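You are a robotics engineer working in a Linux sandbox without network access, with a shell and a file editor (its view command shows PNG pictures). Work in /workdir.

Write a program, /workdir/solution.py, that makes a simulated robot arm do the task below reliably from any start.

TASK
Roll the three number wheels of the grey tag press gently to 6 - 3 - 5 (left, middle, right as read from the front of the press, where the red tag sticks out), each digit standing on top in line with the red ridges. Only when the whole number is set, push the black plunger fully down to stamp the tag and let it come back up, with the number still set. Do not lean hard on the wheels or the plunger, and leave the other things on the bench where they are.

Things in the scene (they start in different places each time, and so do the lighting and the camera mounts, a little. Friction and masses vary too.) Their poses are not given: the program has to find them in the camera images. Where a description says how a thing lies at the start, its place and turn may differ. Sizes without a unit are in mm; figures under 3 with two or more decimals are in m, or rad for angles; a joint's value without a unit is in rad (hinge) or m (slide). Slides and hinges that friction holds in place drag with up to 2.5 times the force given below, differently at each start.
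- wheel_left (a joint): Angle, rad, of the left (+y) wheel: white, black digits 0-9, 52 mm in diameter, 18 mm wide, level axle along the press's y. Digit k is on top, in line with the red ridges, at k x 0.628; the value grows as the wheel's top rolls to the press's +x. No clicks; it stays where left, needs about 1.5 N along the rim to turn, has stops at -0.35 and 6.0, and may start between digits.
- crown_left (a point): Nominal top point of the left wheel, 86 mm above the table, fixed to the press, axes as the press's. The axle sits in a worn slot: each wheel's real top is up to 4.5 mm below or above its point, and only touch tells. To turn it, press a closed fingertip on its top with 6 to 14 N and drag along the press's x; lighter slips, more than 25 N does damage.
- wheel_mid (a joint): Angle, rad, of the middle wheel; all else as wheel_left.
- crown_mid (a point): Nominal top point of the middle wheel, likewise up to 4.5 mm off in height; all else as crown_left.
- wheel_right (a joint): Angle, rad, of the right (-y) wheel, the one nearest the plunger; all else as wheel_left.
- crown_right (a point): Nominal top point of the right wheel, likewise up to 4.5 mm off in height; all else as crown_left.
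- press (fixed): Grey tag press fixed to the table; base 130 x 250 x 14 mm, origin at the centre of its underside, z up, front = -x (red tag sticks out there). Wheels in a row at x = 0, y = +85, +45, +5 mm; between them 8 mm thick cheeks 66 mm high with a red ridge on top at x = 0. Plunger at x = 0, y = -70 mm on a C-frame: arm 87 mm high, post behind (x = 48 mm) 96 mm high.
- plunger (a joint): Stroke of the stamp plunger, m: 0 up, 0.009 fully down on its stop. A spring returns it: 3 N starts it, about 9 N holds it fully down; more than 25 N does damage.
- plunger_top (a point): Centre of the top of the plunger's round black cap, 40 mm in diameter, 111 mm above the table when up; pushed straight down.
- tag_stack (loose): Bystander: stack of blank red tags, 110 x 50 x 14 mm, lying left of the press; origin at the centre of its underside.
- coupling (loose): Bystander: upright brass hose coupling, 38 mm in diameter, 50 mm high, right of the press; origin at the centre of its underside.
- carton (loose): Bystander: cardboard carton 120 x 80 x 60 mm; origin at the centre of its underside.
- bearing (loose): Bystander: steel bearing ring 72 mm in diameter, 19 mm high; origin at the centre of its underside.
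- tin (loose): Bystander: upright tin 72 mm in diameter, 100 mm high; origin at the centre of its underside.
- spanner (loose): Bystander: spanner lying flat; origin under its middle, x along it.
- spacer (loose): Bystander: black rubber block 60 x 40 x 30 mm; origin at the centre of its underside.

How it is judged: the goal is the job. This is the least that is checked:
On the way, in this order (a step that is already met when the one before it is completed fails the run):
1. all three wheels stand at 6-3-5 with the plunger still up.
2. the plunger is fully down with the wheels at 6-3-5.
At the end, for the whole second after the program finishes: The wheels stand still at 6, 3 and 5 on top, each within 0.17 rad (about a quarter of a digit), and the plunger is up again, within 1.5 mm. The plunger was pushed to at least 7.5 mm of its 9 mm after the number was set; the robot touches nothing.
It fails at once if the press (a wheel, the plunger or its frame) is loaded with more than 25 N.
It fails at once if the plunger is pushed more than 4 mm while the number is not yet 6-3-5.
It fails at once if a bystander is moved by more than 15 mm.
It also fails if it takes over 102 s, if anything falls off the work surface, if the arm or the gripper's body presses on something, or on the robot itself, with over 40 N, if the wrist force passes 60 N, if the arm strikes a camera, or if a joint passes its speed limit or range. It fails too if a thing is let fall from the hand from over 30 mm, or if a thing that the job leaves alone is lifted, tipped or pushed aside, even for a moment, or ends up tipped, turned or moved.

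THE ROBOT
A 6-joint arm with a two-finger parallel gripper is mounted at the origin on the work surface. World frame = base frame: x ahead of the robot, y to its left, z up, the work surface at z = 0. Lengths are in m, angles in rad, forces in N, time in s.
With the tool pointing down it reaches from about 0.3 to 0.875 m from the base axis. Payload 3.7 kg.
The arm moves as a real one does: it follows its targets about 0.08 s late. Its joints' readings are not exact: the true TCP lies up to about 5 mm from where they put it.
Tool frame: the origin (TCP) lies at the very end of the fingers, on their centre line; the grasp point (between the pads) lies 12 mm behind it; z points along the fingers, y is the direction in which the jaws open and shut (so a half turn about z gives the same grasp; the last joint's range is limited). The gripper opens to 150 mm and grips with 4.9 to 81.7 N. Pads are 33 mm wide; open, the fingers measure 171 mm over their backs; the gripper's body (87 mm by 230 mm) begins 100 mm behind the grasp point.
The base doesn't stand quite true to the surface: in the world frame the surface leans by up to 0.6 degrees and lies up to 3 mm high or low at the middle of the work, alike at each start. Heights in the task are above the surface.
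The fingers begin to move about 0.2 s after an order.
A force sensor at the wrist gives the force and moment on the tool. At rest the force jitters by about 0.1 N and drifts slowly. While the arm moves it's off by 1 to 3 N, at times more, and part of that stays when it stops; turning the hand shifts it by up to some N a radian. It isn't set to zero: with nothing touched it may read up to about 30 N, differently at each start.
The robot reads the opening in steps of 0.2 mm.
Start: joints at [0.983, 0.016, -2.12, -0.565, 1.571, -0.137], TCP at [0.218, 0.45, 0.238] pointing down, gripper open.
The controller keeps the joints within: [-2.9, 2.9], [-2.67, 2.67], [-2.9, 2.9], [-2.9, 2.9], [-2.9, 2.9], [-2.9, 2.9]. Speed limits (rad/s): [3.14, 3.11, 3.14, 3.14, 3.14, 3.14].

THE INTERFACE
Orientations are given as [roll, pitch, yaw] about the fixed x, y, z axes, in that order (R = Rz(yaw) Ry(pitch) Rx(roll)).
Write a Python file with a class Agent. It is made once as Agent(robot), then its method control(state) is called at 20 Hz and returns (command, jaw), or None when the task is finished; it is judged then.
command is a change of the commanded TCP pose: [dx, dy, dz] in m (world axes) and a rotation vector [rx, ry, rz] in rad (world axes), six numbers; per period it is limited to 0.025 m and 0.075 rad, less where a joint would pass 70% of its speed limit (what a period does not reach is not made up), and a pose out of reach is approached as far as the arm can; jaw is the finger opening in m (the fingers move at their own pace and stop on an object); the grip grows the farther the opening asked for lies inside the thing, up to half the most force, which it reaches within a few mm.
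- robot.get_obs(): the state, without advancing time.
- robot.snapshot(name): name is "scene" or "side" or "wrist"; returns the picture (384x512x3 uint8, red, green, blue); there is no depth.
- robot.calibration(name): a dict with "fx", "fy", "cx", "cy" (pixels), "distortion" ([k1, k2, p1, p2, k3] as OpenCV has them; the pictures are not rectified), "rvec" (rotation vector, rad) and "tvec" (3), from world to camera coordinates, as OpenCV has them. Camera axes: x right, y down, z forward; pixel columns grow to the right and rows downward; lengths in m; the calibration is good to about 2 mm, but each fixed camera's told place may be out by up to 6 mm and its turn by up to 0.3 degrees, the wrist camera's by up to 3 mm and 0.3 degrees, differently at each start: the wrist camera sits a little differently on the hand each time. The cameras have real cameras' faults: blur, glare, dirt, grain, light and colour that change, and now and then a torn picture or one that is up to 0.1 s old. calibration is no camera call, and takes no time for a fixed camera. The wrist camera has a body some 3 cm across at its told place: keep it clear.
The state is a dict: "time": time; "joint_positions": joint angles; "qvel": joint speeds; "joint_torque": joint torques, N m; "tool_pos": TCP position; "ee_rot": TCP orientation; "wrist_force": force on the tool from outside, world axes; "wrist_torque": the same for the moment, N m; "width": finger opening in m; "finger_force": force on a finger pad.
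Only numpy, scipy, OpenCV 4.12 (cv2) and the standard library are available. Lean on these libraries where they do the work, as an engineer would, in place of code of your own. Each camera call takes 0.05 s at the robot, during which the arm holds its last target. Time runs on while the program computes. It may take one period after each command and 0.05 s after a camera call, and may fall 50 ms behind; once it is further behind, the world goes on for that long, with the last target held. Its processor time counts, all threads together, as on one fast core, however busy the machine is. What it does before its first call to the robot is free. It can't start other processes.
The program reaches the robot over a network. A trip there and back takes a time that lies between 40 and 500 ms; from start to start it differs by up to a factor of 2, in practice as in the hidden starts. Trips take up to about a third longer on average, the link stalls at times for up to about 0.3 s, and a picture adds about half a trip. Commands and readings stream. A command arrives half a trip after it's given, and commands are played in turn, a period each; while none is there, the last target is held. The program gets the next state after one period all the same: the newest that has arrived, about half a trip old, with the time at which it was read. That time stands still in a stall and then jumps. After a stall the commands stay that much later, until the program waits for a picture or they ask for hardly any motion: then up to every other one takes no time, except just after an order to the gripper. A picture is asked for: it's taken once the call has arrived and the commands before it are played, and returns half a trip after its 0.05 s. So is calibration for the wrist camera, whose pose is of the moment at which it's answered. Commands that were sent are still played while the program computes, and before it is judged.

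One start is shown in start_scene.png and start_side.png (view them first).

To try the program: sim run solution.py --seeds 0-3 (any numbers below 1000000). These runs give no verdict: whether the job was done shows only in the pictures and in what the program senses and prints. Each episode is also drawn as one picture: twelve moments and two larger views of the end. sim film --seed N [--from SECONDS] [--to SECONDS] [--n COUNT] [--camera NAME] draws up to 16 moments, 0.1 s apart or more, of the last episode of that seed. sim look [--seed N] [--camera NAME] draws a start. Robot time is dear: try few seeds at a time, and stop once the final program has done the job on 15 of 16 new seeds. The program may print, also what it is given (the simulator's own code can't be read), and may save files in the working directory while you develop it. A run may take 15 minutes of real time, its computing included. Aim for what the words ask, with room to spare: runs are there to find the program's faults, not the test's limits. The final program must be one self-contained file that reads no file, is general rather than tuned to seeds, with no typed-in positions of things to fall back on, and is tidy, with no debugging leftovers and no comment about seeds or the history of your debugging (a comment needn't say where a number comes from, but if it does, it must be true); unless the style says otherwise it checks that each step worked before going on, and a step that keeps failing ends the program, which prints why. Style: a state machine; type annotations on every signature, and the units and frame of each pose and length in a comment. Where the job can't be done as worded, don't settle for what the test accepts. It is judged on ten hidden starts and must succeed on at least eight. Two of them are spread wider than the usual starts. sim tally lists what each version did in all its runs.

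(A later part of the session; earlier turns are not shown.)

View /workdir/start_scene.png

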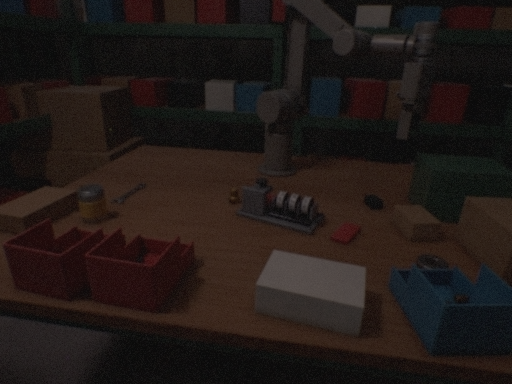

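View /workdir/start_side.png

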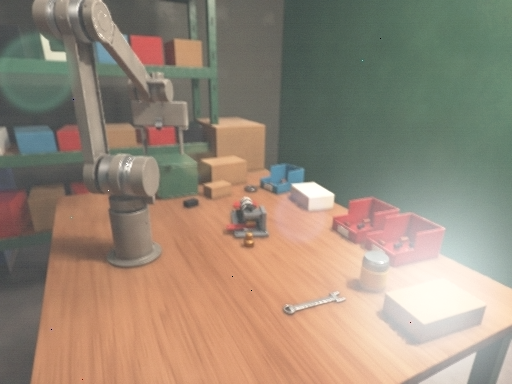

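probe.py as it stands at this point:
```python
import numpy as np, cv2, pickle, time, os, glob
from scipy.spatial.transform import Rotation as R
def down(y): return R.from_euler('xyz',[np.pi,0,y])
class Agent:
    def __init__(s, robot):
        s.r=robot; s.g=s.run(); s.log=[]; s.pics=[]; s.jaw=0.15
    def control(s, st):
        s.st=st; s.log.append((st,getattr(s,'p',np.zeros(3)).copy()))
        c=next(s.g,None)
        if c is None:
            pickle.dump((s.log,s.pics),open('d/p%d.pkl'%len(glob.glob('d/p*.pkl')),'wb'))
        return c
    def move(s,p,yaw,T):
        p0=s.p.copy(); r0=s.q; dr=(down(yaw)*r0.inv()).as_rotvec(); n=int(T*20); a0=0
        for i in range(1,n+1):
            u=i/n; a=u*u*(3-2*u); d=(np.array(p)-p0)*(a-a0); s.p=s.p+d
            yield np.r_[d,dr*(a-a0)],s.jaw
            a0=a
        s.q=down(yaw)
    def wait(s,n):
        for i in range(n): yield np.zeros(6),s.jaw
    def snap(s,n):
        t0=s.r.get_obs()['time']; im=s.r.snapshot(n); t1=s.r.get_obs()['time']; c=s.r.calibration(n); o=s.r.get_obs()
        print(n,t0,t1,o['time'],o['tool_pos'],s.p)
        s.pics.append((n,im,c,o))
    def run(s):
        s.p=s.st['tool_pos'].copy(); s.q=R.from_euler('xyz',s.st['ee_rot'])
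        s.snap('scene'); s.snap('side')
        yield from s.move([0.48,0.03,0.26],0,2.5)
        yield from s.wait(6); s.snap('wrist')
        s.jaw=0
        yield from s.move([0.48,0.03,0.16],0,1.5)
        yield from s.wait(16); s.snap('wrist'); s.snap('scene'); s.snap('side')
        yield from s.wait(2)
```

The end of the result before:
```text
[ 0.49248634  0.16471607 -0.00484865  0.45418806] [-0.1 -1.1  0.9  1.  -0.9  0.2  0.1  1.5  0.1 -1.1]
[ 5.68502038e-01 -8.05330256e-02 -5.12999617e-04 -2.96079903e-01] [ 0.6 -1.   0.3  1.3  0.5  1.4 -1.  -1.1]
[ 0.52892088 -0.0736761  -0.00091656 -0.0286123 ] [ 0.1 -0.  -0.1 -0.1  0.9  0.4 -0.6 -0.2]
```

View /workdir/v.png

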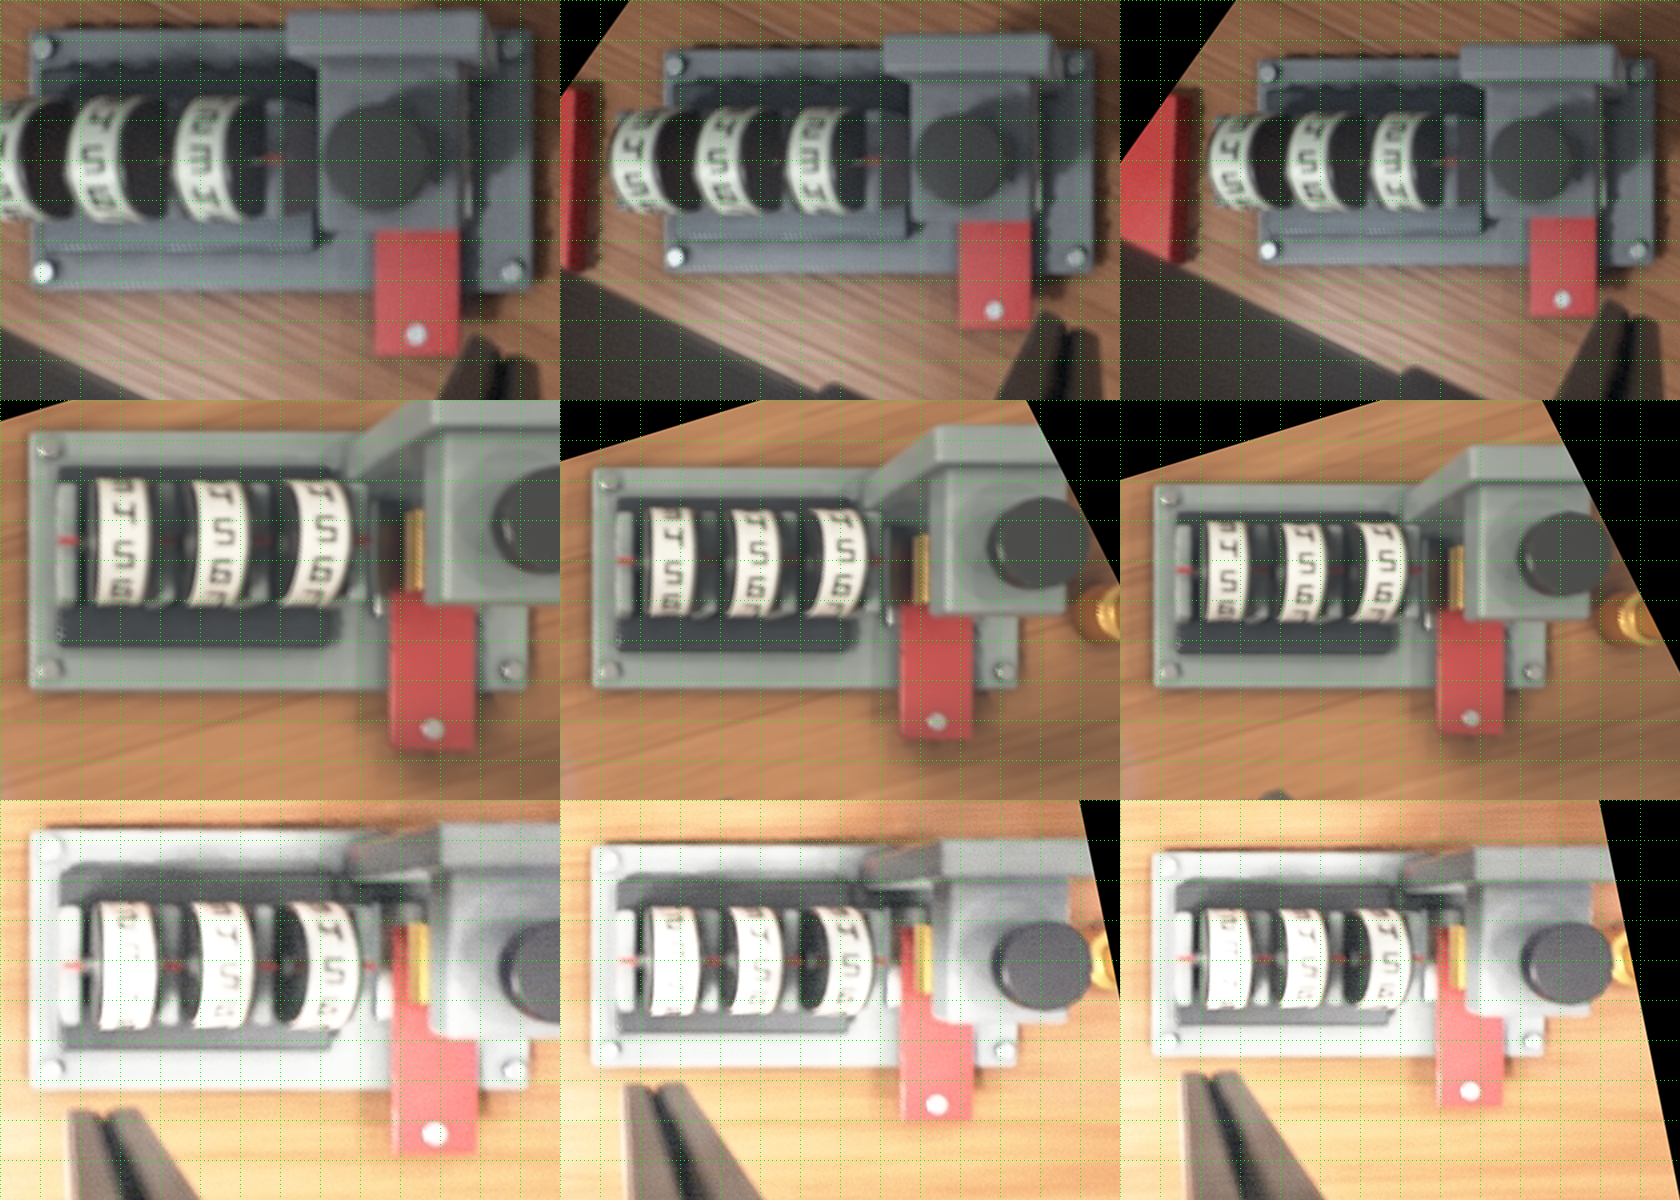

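```bash
cd /workdir; cat > he.py <<'E'
import pickle,numpy as np
from scipy.spatial.transform import Rotation as R
for k in range(3):
    log,pics=pickle.load(open(f'd/p{k}.pkl','rb'))
    for n,im,c,st in pics:
        if n!='wrist':continue
        Rc=R.from_rotvec(c['rvec']).as_matrix(); p=-Rc.T@c['tvec']; Rt=R.from_euler('xyz',st['ee_rot']).as_matrix()
        print(k,(Rt.T@(p-st['tool_pos'])*1e3).round(2),R.from_matrix(Rt.T@Rc.T).as_euler('xyz',degrees=True).round(2),c['fx'],c['cx'],c['cy'])
    print(np.array([l[0]['wrist_force'] for l in log[::8]]).round(1).T)
E
python3 he.py
cat > vis.py <<'E'
from __future__ import annotations
from dataclasses import dataclass
import cv2
import numpy as np
from numpy.typing import NDArray
from scipy.optimize import least_squares
from scipy.spatial.transform import Rotation

Array = NDArray[np.floating]
MM = 1e-3

WHEEL_Y = (85 * MM, 45 * MM, 5 * MM)
WHEEL_RADIUS = 26 * MM
WHEEL_HALF_WIDTH = 9 * MM
AXLE_Z = 60 * MM
CAP = np.array([0.0, -70.0, 111.0]) * MM
CAP_RADIUS = 20 * MM

def to_world(press: Array, points: Array) -> Array:
    c, s = np.cos(press[3]), np.sin(press[3])
    return np.asarray(points) @ np.array([[c, s, 0.0], [-s, c, 0.0], [0.0, 0.0, 1.0]]) + press[:3]

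def to_press(press: Array, points: Array) -> Array:
    c, s = np.cos(press[3]), np.sin(press[3])
    return (np.asarray(points) - press[:3]) @ np.array([[c, -s, 0.0], [s, c, 0.0], [0.0, 0.0, 1.0]])

class View:
    def __init__(self, image, calibration, tcp, hand):
        self.image = image.astype(np.float32)
        self.rvec = np.asarray(calibration["rvec"], float); self.tvec=np.asarray(calibration["tvec"], float)
        self.rot = Rotation.from_rotvec(self.rvec).as_matrix()
        self.centre = -self.rot.T @ self.tvec
        self.matrix = np.array([[calibration["fx"],0,calibration["cx"]],[0,calibration["fy"],calibration["cy"]],[0,0,1.]])
        self.distortion=np.asarray(calibration["distortion"],float)
        self.tcp, self.hand = tcp, hand
        self.clear = np.zeros(image.shape[:2], np.uint8)
        self.clear[3:BODY_ROW, 3:-3] = 1
        corners = np.array([[x, y, z] for x in (-.02, .02) for y in (-.015, .015) for z in (0.002, -0.11)])
        hull = cv2.convexHull(self.project(tcp + hand.apply(corners)).astype(np.int32))
        cv2.fillConvexPoly(self.clear, hull, 0)
    def project(self, points):
        points=np.asarray(points,float)
        pixels = cv2.projectPoints(points.reshape(-1,3), self.rvec, self.tvec, self.matrix, self.distortion)[0]
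        return pixels.reshape(*points.shape[:-1], 2).astype(np.float32)

BODY_ROW = 270

def sample(image, pixels, mode=cv2.INTER_LINEAR):
    return cv2.remap(image, pixels.astype(np.float32), None, mode)

@dataclass
class Edges:
    points: Array
    tangents: Array
    normals: Array
    polarity: Array
    group: Array

def press_edges(step):
    rows=[]
    def line(a,b,z,pol,g):
        a,b=np.array([*a,z])*MM,np.array([*b,z])*MM
        L=np.linalg.norm(b-a); t=(b-a)/L; n=max(2,int(L/step))
        for u in (np.arange(n)+.5)/n:
            rows.append([*(a+u*(b-a)),*t,t[1],-t[0],0,pol,g])
    def outline(c,z,pol,g):
        for a,b in zip(c,c[1:]): line(a,b,z,pol,g)
    outline([(65,-125),(65,125),(-65,125),(-65,-125),(65,-125)],14,0,0)
    outline([(42,-20),(42,112),(-42,112),(-42,-20)],20,1,1)
    outline([(-45,-50),(-92,-50),(-92,-90),(-45,-90)],22,0,2)
    outline([(39,-108),(57,-108),(57,-32),(39,-32)],96,0,3)
    outline([(36,-41),(-28,-41),(-28,-99),(36,-99)],87,0,4)
    for a in np.linspace(0,2*np.pi,int(4*np.pi*CAP_RADIUS/step),endpoint=False):
        n=np.array([np.cos(a),np.sin(a),0])
        rows.append([*(CAP+CAP_RADIUS*n),-n[1],n[0],0,*n,1,5])
    for i,y in enumerate(WHEEL_Y):
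        for side in (-1,1):
            for a in np.linspace(-1,1,int(4*WHEEL_RADIUS/step)):
                rows.append([WHEEL_RADIUS*np.sin(a),y+side*WHEEL_HALF_WIDTH,AXLE_Z+WHEEL_RADIUS*np.cos(a),np.cos(a),0,-np.sin(a),0,side,0,-1,6+i])
    r=np.array(rows)
    return Edges(r[:,:3],r[:,3:6],r[:,6:9],r[:,9],r[:,10].astype(int))

def search_press(view):
    cell=3*MM
    xs=view.centre[0]+np.arange(-0.36,0.30,cell); ys=view.centre[1]+np.arange(-0.45,0.45,cell)
    model=press_edges(10*MM)
    levels=np.array([16,80,91,111])*MM
    level_of=np.abs(model.points[:,2:3]-levels).argmin(1)
    logim=np.log(cv2.GaussianBlur(view.image,(0,0),1.0)+12)
    fields=[]
    k=6
    gx_,gy_=np.meshgrid(xs,ys,indexing='ij')
    for z in levels:
        px=view.project(np.stack([gx_,gy_,np.full_like(gx_,z)],-1))
        top=sample(logim,px); ok=cv2.erode(sample(view.clear,px,cv2.INTER_NEAREST),np.ones((3,3)))
        dx=cv2.Sobel(top,-1,0,1,scale=1/8)*ok[...,None]; dy=cv2.Sobel(top,-1,1,0,scale=1/8)*ok[...,None]
        xx,yy,xy=(dx*dx).mean(2),(dy*dy).mean(2),(dx*dy).mean(2)
        e=xx+yy+0.04**2
        f=np.stack([(xx-yy)/e,2*xy/e,dx.mean(2)/np.sqrt(e),dy.mean(2)/np.sqrt(e)])
        fields.append(f)
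    pad=int(0.145/cell)
    h,w=len(xs)-2*pad+40,len(ys)-2*pad+40
    fields=[np.pad(f,((0,0),(20,20),(20,20))) for f in fields]
    best=(-1,None)
    for yaw in np.radians(np.arange(-90,91,3.)):
        q=np.array([0,0,0,yaw]); P=np.rint(to_world(q,model.points)[:,:2]/cell).astype(int)+pad; N=to_world(q,model.normals).astype('f4')
        sc=np.zeros((h,w),'f4')
        for (i,j),(nx,ny,_),pol,l in zip(P,N,model.polarity,level_of):
            f=fields[l][:,i:i+h,j:j+w]
            if pol: sc+=f[2]*np.float32(pol*nx)+f[3]*np.float32(pol*ny)
            else: sc+=f[0]*(nx*nx-ny*ny)+f[1]*(2*nx*ny)
        i,j=np.unravel_index(sc.argmax(),sc.shape)
        s=sc[i,j]/len(P)
        if s>best[0]: best=(s,np.array([xs[i+pad-20],ys[j+pad-20],0,yaw]),sc/len(P),(i,j))
    return best
E
cat > t1.py <<'E'
import pickle,time,vis,cv2,numpy as np
from vis import *
cv2.setNumThreads(1)
rows=[]
for k in range(3):
    log,pics=pickle.load(open(f'd/p{k}.pkl','rb')); row=[]
    for n,im,c,st in pics[2:4]:
        v=View(im,c,st['tool_pos'],Rotation.from_euler('xyz',st['ee_rot']))
        t=time.time(); s,q,sc,(i,j)=search_press(v); sc[max(0,i-6):i+7,max(0,j-6):j+7]=0; print(s,sc.max(),q.round(3),time.time()-t)
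        o=im[:,:,::-1].copy()
        for p in v.project(to_world(q,press_edges(.005).points)): cv2.circle(o,tuple(np.rint(p).astype(int)),0,(0,255,0))
        o[v.clear==0]//=2
        row.append(o)
    rows.append(np.hstack(row))
cv2.imwrite('v.png',np.vstack(rows))
E
python3 t1.py
```

View /workdir/v.png

```text
0 [  65.41  -15.75 -207.18] [-1.182e+01 -3.000e-02  9.002e+01] 312.49600000000004 249.044 191.284
0 [  65.41  -15.76 -207.17] [-1.182e+01 -3.000e-02  9.002e+01] 312.49600000000004 249.044 191.284
[[ 1.   0.7 -0.7 -0.4 -0.6 -0.5 -1.1 -1.5 -1.8 -1.2 -1.  -1.1 -1.2 -1.7]
 [-6.6 -5.9 -6.6 -5.6 -6.5 -6.7 -6.7 -6.4 -7.  -7.  -6.8 -6.9 -6.4 -6.7]
 [-3.  -3.6 -3.6 -4.2 -2.9 -2.4 -1.5 -3.  -3.7 -2.6 -2.5 -2.8 -2.6 -2.7]]
1 [  65.41  -15.75 -207.17] [-1.182e+01 -3.000e-02  9.002e+01] 312.49600000000004 249.044 191.284
1 [  65.41  -15.75 -207.17] [-1.182e+01 -3.000e-02  9.002e+01] 312.49600000000004 249.044 191.284
[[ -0.3  -0.3  -0.5   0.3  -0.8  -1.9  -0.9  -1.   -0.2  -1.   -0.8  -0.8
   -1.1  -1.2]
 [ -2.5  -1.9  -2.2  -2.8  -3.3  -3.5  -3.4  -3.4  -3.2  -2.5  -2.6  -3.
   -3.   -3.2]
 [-10.   -9.9  -9.9 -10.6 -10.1  -9.9 -10.9  -9.8 -10.1  -9.7 -10.5 -10.
   -9.7  -9.8]]
2 [  65.41  -15.75 -207.18] [-1.182e+01 -3.000e-02  9.002e+01] 312.49600000000004 249.044 191.284
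2 [  65.41  -15.75 -207.17] [-1.182e+01 -3.000e-02  9.002e+01] 312.49600000000004 249.044 191.284
[[  3.6   2.9   3.4   4.6   4.4   5.9   6.1   6.3   6.8   6.7   6.3   5.9
    6.4   6.5]
 [  6.9   6.8   8.    7.7   6.2   5.1   4.5   4.6   3.9   4.    3.9   4.1
    4.6   4.8]
 [-11.6 -11.9 -13.1 -12.1 -12.3 -10.9 -11.2 -11.4 -11.  -11.6 -12.3 -11.7
  -11.6 -11.4]]
0.55613166 0.33661768 [0.491 0.163 0.    0.471] 1.5232973098754883
0.5239932 0.30078626 [0.497 0.163 0.    0.419] 1.6085913181304932
0.6836806 0.39114732 [ 0.569 -0.08   0.    -0.314] 1.6232178211212158
0.5594749 0.38996783 [ 0.569 -0.08   0.    -0.314] 1.6110680103302002
0.6600114 0.37046668 [ 0.53  -0.074  0.    -0.052] 1.590057611465454
0.56291753 0.33963543 [ 0.53  -0.074  0.     0.   ] 1.592712640762329
```

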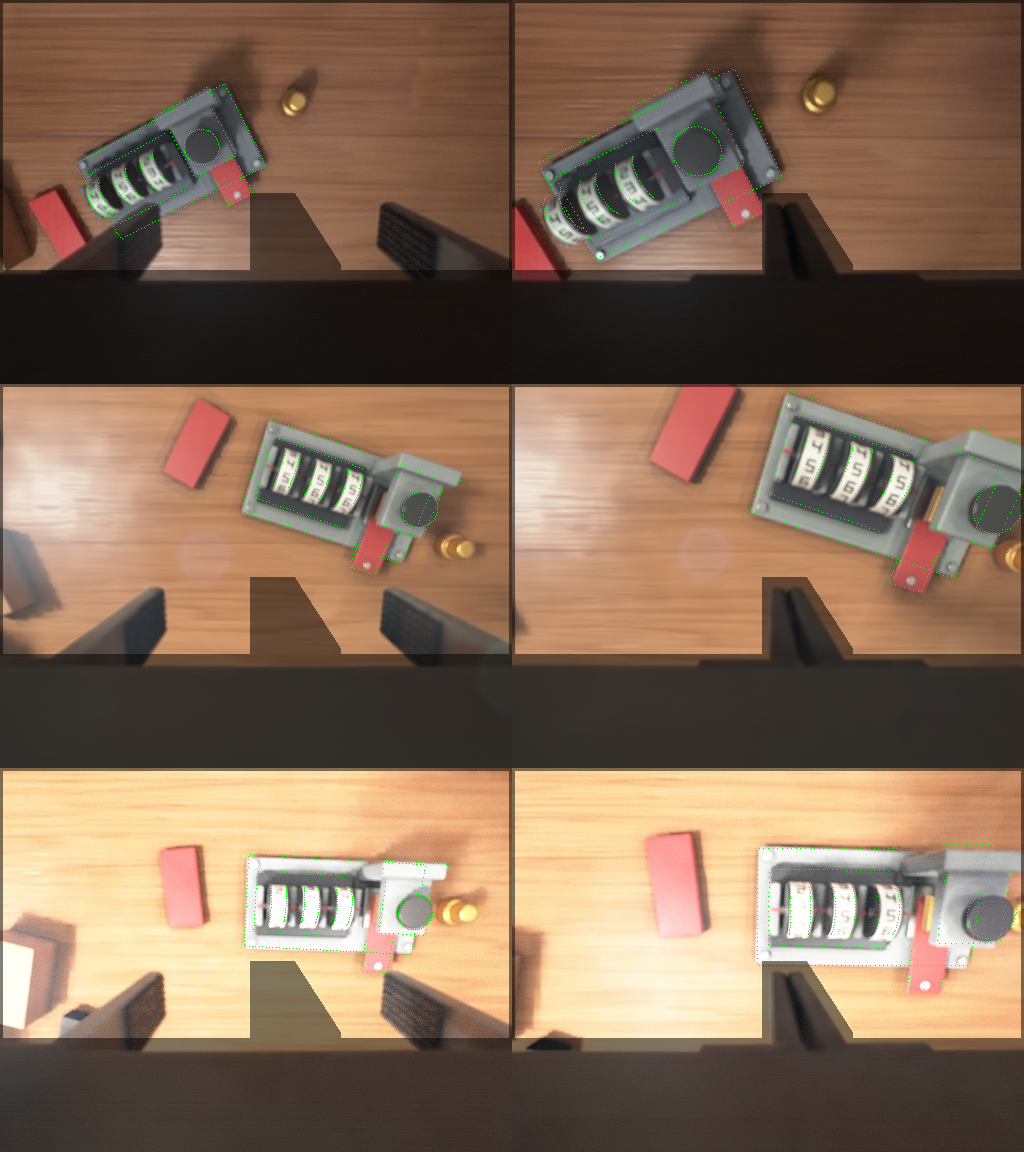

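```bash
cd /workdir; cat >> vis.py <<'E'

SOLIDS = np.array([[[39,-108,14],[57,-32,96]],[[-28,-99,69],[39,-41,87]],[[-18,-88,100],[18,-52,111]],
  *[[[-24,y-9,36],[24,y+9,74]] for y in (85,45,5)], *[[[-26,y-4,14],[26,y+4,66]] for y in (105,65,25,-15)],
  [[-92,-90,14],[20,-50,22]]])*MM

def visible(view, press, points):
    eye=to_press(press,view.centre); ray=eye-points; ray/=np.linalg.norm(ray,axis=1,keepdims=True)
    t=(SOLIDS[None]-points[:,None,None])/(ray[:,None,None]+1e-12)
    near,far=t.min(2).max(2),t.max(2).min(2)
    hidden=((near<far)&(near>3*MM)).any(1)
    px=view.project(to_world(press,points))
    return ~hidden&(sample(view.clear,px[None],cv2.INTER_NEAREST)[0]>0)

def match_edges(view, press, model, reach):
    idx=np.flatnonzero(visible(view,press,model.points))
    P=model.points[idx]
    px=view.project(to_world(press,P))
    t=view.project(to_world(press,P+MM*model.tangents[idx]))-px; t/=np.linalg.norm(t,axis=1,keepdims=True)
    n=np.stack([t[:,1],-t[:,0]],1)
    n*=np.sign(((view.project(to_world(press,P+MM*model.normals[idx]))-px)*n).sum(1))[:,None]
    offs=np.arange(-reach-1,reach+1.01,.25)
    sm=cv2.GaussianBlur(view.image,(0,0),0.7)
    prof=sum(sample(sm,px[:,None]+offs[None,:,None]*n[:,None]+k*t[:,None],cv2.INTER_CUBIC) for k in (-1.5,0,1.5))/3
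    g=prof[:,8:]-prof[:,:-8]; offs=offs[4:-4]
    pol=model.polarity[idx][:,None]
    st=np.where(pol!=0,pol*g.mean(2),np.sqrt((g*g).mean(2)))
    j=(st*np.exp(-.5*(offs/(1.5*reach))**2)).argmax(1)
    ok=(j>0)&(j<len(offs)-1)&(st[np.arange(len(j)),j]>6)
    return idx[ok],(px+offs[j][:,None]*n)[ok],n[ok],len(idx)

def refine_press(views, press, reaches=(6,3,2)):
    model=press_edges(4*MM)
    for reach in reaches:
        M=[match_edges(v,press,model,reach) for v in views]
        def res(q): return np.concatenate([((v.project(to_world(q,model.points[i]))-p)*n).sum(1) for v,(i,p,n,_) in zip(views,M)])
        s=least_squares(res,press,loss='cauchy',f_scale=reach/4,x_scale=[1,1,1,10],max_nfev=12); press=s.x
    return press,(np.abs(s.fun)<1).sum()/sum(m[3] for m in M),M,s.fun
E
sed -i 's/return pixels.reshape(\*points.shape\[:-1\], 2).astype(np.float32)/return pixels.reshape(*points.shape[:-1], 2)/' vis.py
cat > probe_main.py <<'E'
import pickle,glob,os
R=Rotation
def down(y): return R.from_euler('xyz',[np.pi,0,y])
class Agent:
    def __init__(s, robot):
        s.r=robot; s.g=s.run(); s.log=[]; s.pics=[]; s.jaw=0.; s.tag=''
    def control(s, st):
        s.st=st; s.log.append((st,getattr(s,'p',np.zeros(3)).copy(),s.tag))
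        c=next(s.g,None)
        if c is None:
            n='d/q%d.pkl'%int(s.log[0][0]['wrist_force'][0]*1000+50000); print(n)
            pickle.dump((s.log,s.pics,s.press),open(n,'wb'))
        return c
    def move(s,p,yaw,T,lin=False):
        p0=s.p.copy(); r0=s.q; dr=(down(yaw)*r0.inv()).as_rotvec(); n=int(T*20); a0=0
        for i in range(1,n+1):
            u=i/n; a=u if lin else u*u*(3-2*u); d=(np.array(p)-p0)*(a-a0); s.p=s.p+d
            yield np.r_[d,dr*(a-a0)],s.jaw
            a0=a
        s.q=down(yaw)
    def wait(s,n):
        for i in range(n): yield np.zeros(6),s.jaw
    def snap(s,n='wrist'):
        im=s.r.snapshot(n); c=s.r.calibration(n); o=s.r.get_obs()
        s.pics.append((n,im,c,o))
        return View(im,c,o['tool_pos'],R.from_euler('xyz',o['ee_rot']))
    def run(s):
        s.p=s.st['tool_pos'].copy(); s.q=R.from_euler('xyz',s.st['ee_rot'])
        yield from s.move([0.50,0.03,0.32],0,2.)
        yield from s.wait(6); v=s.snap()
        sc,q=search_press(v)[:2]; q,ok=refine_press([v],q)[:2]; print(sc,q,ok); q[2]=0
        vs=[]
        for p,T in (((-.065,-.05,.14),1.8),((-.065,.1,.13),1.),((-.065,.03,.11),1.)):
            yield from s.move(to_world(q,p),q[3],T); yield from s.wait(6); vs.append(s.snap())
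            print(refine_press(vs[-1:],q)[:2])
        q,ok=refine_press(vs,q)[:2]; print(q,ok); s.press=q
        yield from s.move(to_world(q,(-.01,.045,.097)),q[3],1.); yield from s.wait(10); s.snap()
        f0=s.st['wrist_force'].copy(); s.tag='down'
        for i in range(220):
            if s.st['wrist_force'][2]-f0[2]>3: break
            yield from s.move(s.p-[0,0,.0001],q[3],.05)
        yield from s.wait(10)
        for i in range(12):
            if s.st['wrist_force'][2]-f0[2]>8: break
            yield from s.move(s.p-[0,0,.0002],q[3],.05); yield from s.wait(7)
        s.snap(); s.tag='drag'
        d=to_world(q,(.02,0,0))-q[:3]
        yield from s.move(s.p+d,q[3],1.5); yield from s.wait(10); s.snap(); s.tag='up'
        yield from s.move(s.p+[0,0,.01],q[3],.6)
        yield from s.move(to_world(q,(-.065,.03,.11)),q[3],1.); yield from s.wait(6); s.snap()
        yield from s.wait(1)
E
cat vis.py probe_main.py > probe.py; sim run probe.py --seeds 2-3
```

```text
seed 2: ran (26.12 s, 0.87 s of it while the program computed)
  peaks (forces smoothed over 0.04 s; joint_speed as a share of its limit): {'wrist_N': 11.63, 'joint_speed': 0.28}
  printed:
    0.67729205 [ 0.56857847 -0.08070483 -0.00291159 -0.30130841] 0.7706422018348624
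    (array([ 0.567388  , -0.07826281, -0.00082487, -0.29624688]), np.float64(0.5873320537428023))
    (array([ 5.67888045e-01, -7.86950071e-02, -3.31502094e-04, -2.98817033e-01]), np.float64(0.6612903225806451))
    (array([ 0.56761525, -0.07816175, -0.00145079, -0.29953206]), np.float64(0.6135922330097088))
    [ 0.56759938 -0.07838687 -0.00075417 -0.29967627] 0.6016949152542372
    d/q49728.pkl
seed 3: ran (25.34 s, 1.08 s of it while the program computed)
  peaks (forces smoothed over 0.04 s; joint_speed as a share of its limit): {'wrist_N': 11.69, 'joint_speed': 0.28}
  printed:
    0.66955835 [ 0.58656148 -0.06650482 -0.00091216  0.2295435 ] 0.7344322344322345
    (array([ 0.58493196, -0.06610465,  0.00194115,  0.23678013]), np.float64(0.6698656429942419))
    (array([ 5.86606148e-01, -6.66315211e-02,  5.06778861e-04,  2.32113172e-01]), np.float64(0.6422764227642277))
    (array([ 5.86040749e-01, -6.62955942e-02,  1.82663551e-04,  2.32397349e-01]), np.float64(0.6124031007751938))
    [ 0.58585607 -0.06628953  0.00102562  0.23143642] 0.5938521909744932
    d/q53276.pkl
seed 2 drawn, picture: /workdir/pics/film_6_2.png
seed 3 drawn, picture: /workdir/pics/film_6_3.png
2 run
```

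```bash
cd /workdir; python3 -c "import matplotlib" ; cat > t2.py <<'E'
import pickle,cv2,numpy as np,sys
from vis import *
rows=[]
for f in sys.argv[1:]:
    log,pics,q=pickle.load(open(f,'rb')); f0=None
    for k,(st,p,tag) in enumerate(log):
        if tag:
            if f0 is None: f0=st['wrist_force']; t0=st['wrist_torque']
            F=to_press(np.array([0,0,0,q[3]]),st['wrist_force']-f0);T=to_press(np.array([0,0,0,q[3]]),st['wrist_torque']-t0)
            if k%(2 if abs(F[2])>1 else 8)==0: print(tag,'%.2f'%st['time'],(to_press(q,p)*1e3).round(2),(to_press(q,st['tool_pos'])*1e3).round(2),F.round(1),T.round(2))
    ims=[cv2.resize(p[1][30:280,90:440,::-1],None,fx=1.5,fy=1.5,interpolation=cv2.INTER_CUBIC) for p in pics[2:8]]
    rows+=[np.hstack(ims[:3]),np.hstack(ims[3:])]
cv2.imwrite('v.png',np.vstack(rows))
E
python3 t2.py d/q49728.pkl d/q53276.pkl
```

View /workdir/v.png

```text
down 11.64 [-10.   45.   96.4] [-9.91 45.52 97.45] [ 0.   0.5 -0. ] [ 0.01  0.01 -0.  ]
down 12.04 [-10.   45.   95.6] [-9.59 45.56 97.13] [ 0.1 -0.2 -0.1] [ 0.    0.01 -0.  ]
down 12.44 [-10.   45.   94.8] [-9.84 45.53 95.88] [ 0.4 -0.  -0.1] [0.02 0.01 0.01]
down 12.84 [-10.  45.  94.] [-9.85 45.53 95.06] [0.4 0.2 0.1] [0.01 0.   0.01]
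down 13.23 [-10.   45.   93.2] [-9.85 45.53 94.27] [-0.1  0.  -0. ] [ 0.01  0.01 -0.  ]
down 13.63 [-10.   45.   92.4] [-9.84 45.53 93.47] [ 0.4 -0.1  0.2] [ 0.02  0.01 -0.  ]
down 14.04 [-10.   45.   91.6] [-9.85 45.53 92.65] [ 0.1  0.2 -0.2] [0.   0.   0.01]
down 14.44 [-10.   45.   90.8] [-9.85 45.53 91.85] [0.3 0.1 0.2] [0.03 0.01 0.  ]
down 14.83 [-10.  45.  90.] [-9.85 45.53 91.07] [ 0.   0.  -0.1] [0.02 0.02 0.01]
down 15.24 [-10.   45.   89.2] [-9.85 45.53 90.26] [-0.1  0.1  0.1] [0.01 0.01 0.  ]
down 15.64 [-10.   45.   88.4] [-9.85 45.53 89.46] [-0.1  0.1  0.4] [ 0.    0.02 -0.  ]
down 16.04 [-10.   45.   87.6] [-9.85 45.53 88.65] [-0.2  0.   0.3] [ 0.01  0.02 -0.  ]
down 16.43 [-10.   45.   86.8] [-9.85 45.53 87.87] [ 0.2 -0.   0.1] [ 0.    0.03 -0.01]
down 16.79 [-10.  45.  86.] [-9.85 45.53 87.16] [ 0.2 -0.1 -0. ] [0.03 0.01 0.  ]
down 17.24 [-10.   45.   85.2] [-9.83 45.53 86.54] [-0.1 -0.  -0. ] [ 0.01  0.02 -0.01]
down 17.63 [-10.   45.   84.4] [-9.76 45.54 85.84] [-0.7 -0.3  1.4] [-0.02  0.18  0.  ]
down 17.74 [-10.   45.   84.2] [-9.7  45.54 85.73] [-1.3 -0.5  3. ] [-0.04  0.38 -0.  ]
down 17.83 [-10.   45.   84.2] [-9.59 45.56 85.67] [-1.5 -0.2  3.9] [-0.07  0.37 -0.  ]
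down 17.94 [-10.   45.   84.2] [-9.42 45.57 85.61] [-1.7 -0.6  5.3] [-0.12  0.38  0.  ]
down 18.03 [-10.   45.   84.2] [-9.26 45.59 85.57] [-1.7 -0.9  6.4] [-0.15  0.39 -0.01]
down 18.14 [-10.   45.   84.2] [-9.16 45.59 85.57] [-1.8 -0.8  6.6] [-0.19  0.38 -0.02]
down 18.24 [-10.   45.   84.2] [-9.17 45.6  85.56] [-1.6 -0.5  6.6] [-0.19  0.38 -0.01]
down 18.34 [-10.  45.  84.] [-9.17 45.6  85.56] [-1.5 -0.6  6.3] [-0.19  0.4  -0.  ]
down 18.44 [-10.  45.  84.] [-9.17 45.59 85.57] [-1.5 -0.8  6.7] [-0.19  0.39 -0.01]
down 18.54 [-10.  45.  84.] [-9.05 45.6  85.54] [-1.8 -1.   7.1] [-0.22  0.4   0.  ]
down 18.64 [-10.  45.  84.] [-9.   45.61 85.54] [-1.7 -0.8  7.2] [-0.22  0.39 -0.01]
down 18.74 [-10.   45.   83.8] [-9.   45.61 85.54] [-1.7 -0.8  7.3] [-0.22  0.37  0.02]
down 18.84 [-10.   45.   83.8] [-9.   45.61 85.54] [-1.6 -0.9  7.1] [-0.23  0.39 -0.  ]
down 18.93 [-10.   45.   83.8] [-8.9  45.62 85.52] [-1.7 -1.2  7.8] [-0.26  0.41 -0.01]
down 18.97 [-10.   45.   83.8] [-8.86 45.62 85.52] [-1.8 -0.8  7.9] [-0.28  0.38 -0.  ]
down 19.13 [-10.   45.   83.6] [-8.83 45.62 85.52] [-1.9 -0.9  7.9] [-0.28  0.38 -0.01]
down 19.24 [-10.   45.   83.6] [-8.83 45.62 85.52] [-1.9 -1.3  8.2] [-0.28  0.4  -0.01]
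down 19.34 [-10.   45.   83.6] [-8.79 45.63 85.52] [-1.7 -1.3  7.9] [-0.31  0.39 -0.01]
down 19.44 [-10.   45.   83.6] [-8.67 45.62 85.5 ] [-1.5 -1.3  8.5] [-0.29  0.39 -0.01]
drag 19.98 [-9.75 45.   83.6 ] [-8.66 45.62 85.5 ] [-1.7 -1.3  8.7] [-0.29  0.38 -0.02]
drag 20.07 [-9.03 45.   83.6 ] [-8.66 45.63 85.5 ] [-1.6 -1.   8.4] [-0.3   0.38 -0.02]
drag 20.18 [-7.92 45.   83.6 ] [-8.66 45.63 85.44] [-1.9 -1.2 10. ] [-0.29  0.39 -0.01]
drag 20.27 [-6.49 45.   83.6 ] [-8.11 45.65 85.5 ] [-1.9 -1.4  9.2] [-0.36  0.39 -0.03]
drag 20.38 [-4.81 45.   83.6 ] [-6.96 45.68 85.55] [-1.7 -2.   9. ] [-0.5   0.4  -0.02]
drag 20.48 [-2.96 45.   83.6 ] [-5.52 45.72 85.61] [-1.6 -2.5  9.6] [-0.65  0.37 -0.02]
drag 20.57 [-1.  45.  83.6] [-3.99 45.72 85.65] [-1.7 -3.   9. ] [-0.68  0.38 -0.02]
drag 20.68 [ 1.  45.  83.6] [-1.98 45.72 85.69] [-1.8 -2.5  9.7] [-0.69  0.39 -0.02]
drag 20.77 [ 2.96 45.   83.6 ] [1.000e-02 4.572e+01 8.572e+01] [-1.9 -2.5  9.8] [-0.69  0.41 -0.01]
drag 20.88 [ 4.81 45.   83.6 ] [ 2.03 45.72 85.75] [-1.6 -2.9 10. ] [-0.68  0.42 -0.01]
drag 20.97 [ 6.49 45.   83.6 ] [ 3.85 45.73 85.77] [-1.2 -3.  10.3] [-0.68  0.44 -0.01]
drag 21.07 [ 7.92 45.   83.6 ] [ 5.92 45.74 85.8 ] [-1.5 -2.2 10.4] [-0.67  0.46  0.  ]
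drag 21.18 [ 9.03 45.   83.6 ] [ 7.64 45.75 85.82] [-2.  -2.7 10.5] [-0.66  0.46  0.  ]
drag 21.27 [ 9.75 45.   83.6 ] [ 9.13 45.75 85.84] [-2.  -2.2 10.3] [-0.64  0.48 -0.01]
drag 21.38 [10.  45.  83.6] [10.29 45.76 85.84] [-1.6 -2.3 10.2] [-0.62  0.49  0.02]
drag 21.48 [10.  45.  83.6] [11.08 45.76 85.84] [-1.6 -2.6 10.4] [-0.63  0.48  0.01]
drag 21.57 [10.  45.  83.6] [11.43 45.76 85.86] [-1.7 -2.8 10.2] [-0.62  0.49  0.01]
drag 21.68 [10.  45.  83.6] [11.45 45.76 85.86] [-1.4 -2.6 10.4] [-0.62  0.46  0.01]
drag 21.77 [10.  45.  83.6] [11.45 45.76 85.86] [-1.5 -2.6 10.5] [-0.61  0.47  0.02]
drag 21.88 [10.  45.  83.6] [11.45 45.77 85.85] [-1.2 -2.7 10.7] [-0.63  0.48  0.01]
up 22.38 [10.   45.   84.34] [11.45 45.76 85.86] [-1.1 -2.5 10.7] [-0.63  0.48  0.02]
up 22.48 [10.   45.   86.19] [11.44 45.76 85.85] [-1.1 -2.6 10.6] [-0.62  0.42  0.  ]
up 22.58 [10.  45.  88.6] [11.39 45.76 85.84] [ 0.1 -2.6 10.3] [-0.59  0.13  0.01]
up 22.68 [10.   45.   91.01] [10.41 45.69 86.  ] [ 1.4 -0.7  1.6] [-0.15 -0.35 -0.01]
up 22.88 [10.  45.  93.6] [ 9.22 45.92 89.9 ] [-0.  -0.2  0.1] [0.02 0.01 0.  ]
up 23.28 [-16.4   39.72  99.37] [ 3.73 44.27 95.27] [-0.  -0.   0.2] [ 0.01 -0.04  0.01]
up 23.68 [-57.2   31.56 108.29] [-36.56  36.21 104.41] [0.6 0.2 0.5] [0.03 0.02 0.01]
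up 24.07 [-65.  30. 110.] [-64.5   30.6  110.78] [-0.  -0.3  0.1] [0.01 0.06 0.  ]
down 11.83 [-10.   45.   96.4] [-9.64 45.45 97.48] [ 0.1 -0.3 -0. ] [-0.    0.02 -0.01]
down 12.23 [-10.   45.   95.6] [-9.35 45.33 97.  ] [ 0.  -0.5  0.2] [-0.    0.01 -0.01]
down 12.63 [-10.   45.   94.8] [-9.57 45.42 95.86] [ 0.3 -0.1 -0.1] [0.   0.01 0.  ]
down 12.99 [-10.  45.  94.] [-9.58 45.43 95.13] [ 0.3 -0.  -0.3] [ 0.01  0.01 -0.03]
down 13.43 [-10.   45.   93.2] [-9.58 45.43 94.31] [ 0.7 -0.3 -0.4] [-0.01  0.01 -0.01]
down 13.83 [-10.   45.   92.4] [-9.58 45.43 93.51] [ 0.6 -0.   0. ] [ 0.    0.   -0.01]
down 14.24 [-10.   45.   91.6] [-9.59 45.43 92.69] [ 0.4 -0.1 -0.4] [ 0.    0.02 -0.01]
down 14.64 [-10.   45.   90.8] [-9.59 45.41 91.89] [ 0.1 -0.3 -0.2] [-0.    0.02 -0.  ]
down 15.03 [-10.  45.  90.] [-9.59 45.41 91.11] [ 0.1 -0.1 -0.4] [0.   0.01 0.  ]
down 15.43 [-10.   45.   89.2] [-9.59 45.4  90.31] [ 0.4 -0.2 -0.1] [-0.01  0.01 -0.02]
down 15.84 [-10.   45.   88.4] [-9.62 45.32 89.49] [ 0.6 -0.3 -0.1] [ 0.    0.02 -0.01]
down 16.24 [-10.   45.   87.6] [-9.62 45.31 88.69] [ 0.8 -0.3 -0.1] [ 0.01  0.02 -0.01]
down 16.63 [-10.   45.   86.8] [-9.62 45.31 87.9 ] [ 0.3 -0.2  0.1] [-0.01  0.01 -0.01]
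down 17.02 [-10.  45.  86.] [-9.62 45.3  87.13] [ 0.6 -0.2 -0.1] [0.   0.01 0.  ]
down 17.43 [-10.   45.   85.2] [-9.62 45.31 86.33] [ 0.2 -0.1  0.1] [ 0.01  0.02 -0.  ]
down 17.63 [-10.   45.   84.8] [-9.49 45.25 86.05] [ 0.4 -0.3  1.2] [ 0.02  0.03 -0.02]
down 17.74 [-10.   45.   84.6] [-9.39 45.22 85.94] [0.2 0.5 1.7] [0.01 0.03 0.  ]
down 17.83 [-10.   45.   84.4] [-9.34 45.19 85.85] [-0.7  0.3  3.7] [ 0.08  0.23 -0.01]
down 17.93 [-10.   45.   84.4] [-9.29 45.17 85.77] [-1.3  0.5  5.4] [ 0.16  0.47 -0.01]
down 18.03 [-10.   45.   84.4] [-9.19 45.14 85.72] [-2.1  0.9  7.2] [0.27 0.58 0.01]
down 18.13 [-10.   45.   84.4] [-9.12 45.12 85.72] [-2.   1.   7.1] [0.34 0.57 0.  ]
down 18.23 [-10.   45.   84.4] [-9.13 45.12 85.71] [-2.1  1.3  7.1] [0.34 0.57 0.  ]
down 18.34 [-10.   45.   84.4] [-9.13 45.12 85.71] [-2.   1.2  7.1] [ 0.35  0.56 -0.01]
down 18.43 [-10.   45.   84.2] [-9.13 45.12 85.71] [-1.8  1.3  7.3] [0.35 0.57 0.01]
down 18.53 [-10.   45.   84.2] [-9.12 45.12 85.71] [-1.9  1.3  7.1] [0.34 0.56 0.  ]
down 18.63 [-10.   45.   84.2] [-9.04 45.1  85.68] [-1.9  1.5  7.9] [0.43 0.57 0.01]
down 18.73 [-10.   45.   84.2] [-8.99 45.1  85.68] [-1.8  1.9  8.2] [0.44 0.57 0.01]
drag 19.27 [-9.75 45.   84.2 ] [-8.98 45.1  85.69] [-2.3  1.9  8.1] [0.45 0.56 0.02]
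drag 19.37 [-9.03 45.   84.2 ] [-8.99 45.1  85.68] [-2.   1.8  8. ] [0.45 0.55 0.01]
drag 19.47 [-7.92 45.   84.2 ] [-8.98 45.1  85.63] [-2.   2.   9.7] [0.44 0.58 0.01]
drag 19.57 [-6.49 45.   84.2 ] [-8.53 45.05 85.66] [-2.1  2.6  9. ] [0.62 0.59 0.02]
drag 19.68 [-4.81 45.   84.2 ] [-7.31 45.04 85.7 ] [-1.9  2.9  9.3] [0.72 0.59 0.03]
drag 19.76 [-2.96 45.   84.2 ] [-6.12 45.04 85.74] [-1.9  2.5  9.1] [0.74 0.6  0.  ]
drag 19.88 [-1.  45.  84.2] [-4.18 45.06 85.78] [-1.7  3.1  9.3] [ 0.75  0.63 -0.01]
drag 19.97 [ 1.  45.  84.2] [-2.47 45.06 85.81] [-2.8  3.1  9.7] [0.77 0.62 0.02]
drag 20.07 [ 2.96 45.   84.2 ] [-0.5  45.08 85.83] [-2.2  3.1  9.1] [0.78 0.63 0.01]
drag 20.17 [ 4.81 45.   84.2 ] [ 1.52 45.08 85.85] [-2.2  2.9  9.5] [ 0.79  0.66 -0.02]
drag 20.26 [ 6.49 45.   84.2 ] [ 3.36 45.09 85.88] [-2.3  2.7  9.6] [ 0.8   0.66 -0.02]
drag 20.37 [ 7.92 45.   84.2 ] [ 5.43 45.09 85.9 ] [-2.3  3.2  9.8] [ 0.82  0.68 -0.02]
drag 20.47 [ 9.03 45.   84.2 ] [ 7.17 45.11 85.92] [-2.2  3.   9.8] [ 0.85  0.72 -0.04]
drag 20.56 [ 9.75 45.   84.2 ] [ 8.57 45.11 85.93] [-1.9  3.3 10. ] [ 0.86  0.72 -0.05]
drag 20.67 [10.  45.  84.2] [ 9.89 45.12 85.95] [-2.3  2.9 10.1] [ 0.87  0.73 -0.05]
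drag 20.77 [10.  45.  84.2] [10.76 45.12 85.96] [-2.4  3.  10.1] [ 0.86  0.73 -0.05]
drag 20.87 [10.  45.  84.2] [11.1  45.13 85.96] [-1.9  3.2 10.2] [ 0.86  0.72 -0.05]
drag 20.97 [10.  45.  84.2] [11.13 45.13 85.96] [-2.   3.3 10.1] [ 0.86  0.71 -0.04]
drag 21.07 [10.  45.  84.2] [11.13 45.12 85.96] [-2.   3.   9.9] [ 0.86  0.73 -0.04]
drag 21.17 [10.  45.  84.2] [11.13 45.13 85.96] [-2.   3.1 10.2] [ 0.85  0.7  -0.04]
up 21.67 [10.   45.   84.94] [11.13 45.12 85.96] [-1.9  3.4 10.1] [ 0.85  0.71 -0.04]
up 21.76 [10.   45.   86.79] [11.12 45.13 85.95] [-1.8  3.1 10.3] [ 0.84  0.67 -0.04]
up 21.86 [10.  45.  89.2] [11.08 45.14 85.95] [-0.4  2.7  9.7] [ 0.74  0.37 -0.05]
up 22.25 [ 7.9  44.58 94.64] [10.2  45.15 93.38] [ 0.3  0.3 -0. ] [ 0.  0. -0.]
up 22.66 [-27.5  37.5 102.1] [-4.05 43.2  97.44] [1.1 0.1 0.5] [ 0.02 -0.02 -0.02]
up 23.07 [-62.9   30.42 109.56] [-47.37  33.77 107.13] [ 0.5  0.7 -0.5] [ 0.01  0.03 -0.01]
up 23.45 [-65.  30. 110.] [-64.54  30.22 110.84] [ 0.5 -0.2 -0.3] [ 0.01  0.01 -0.02]
Traceback (most recent call last):
  File "<string>", line 1, in <module>
    import matplotlib
ModuleNotFoundError: No module named 'matplotlib'
```

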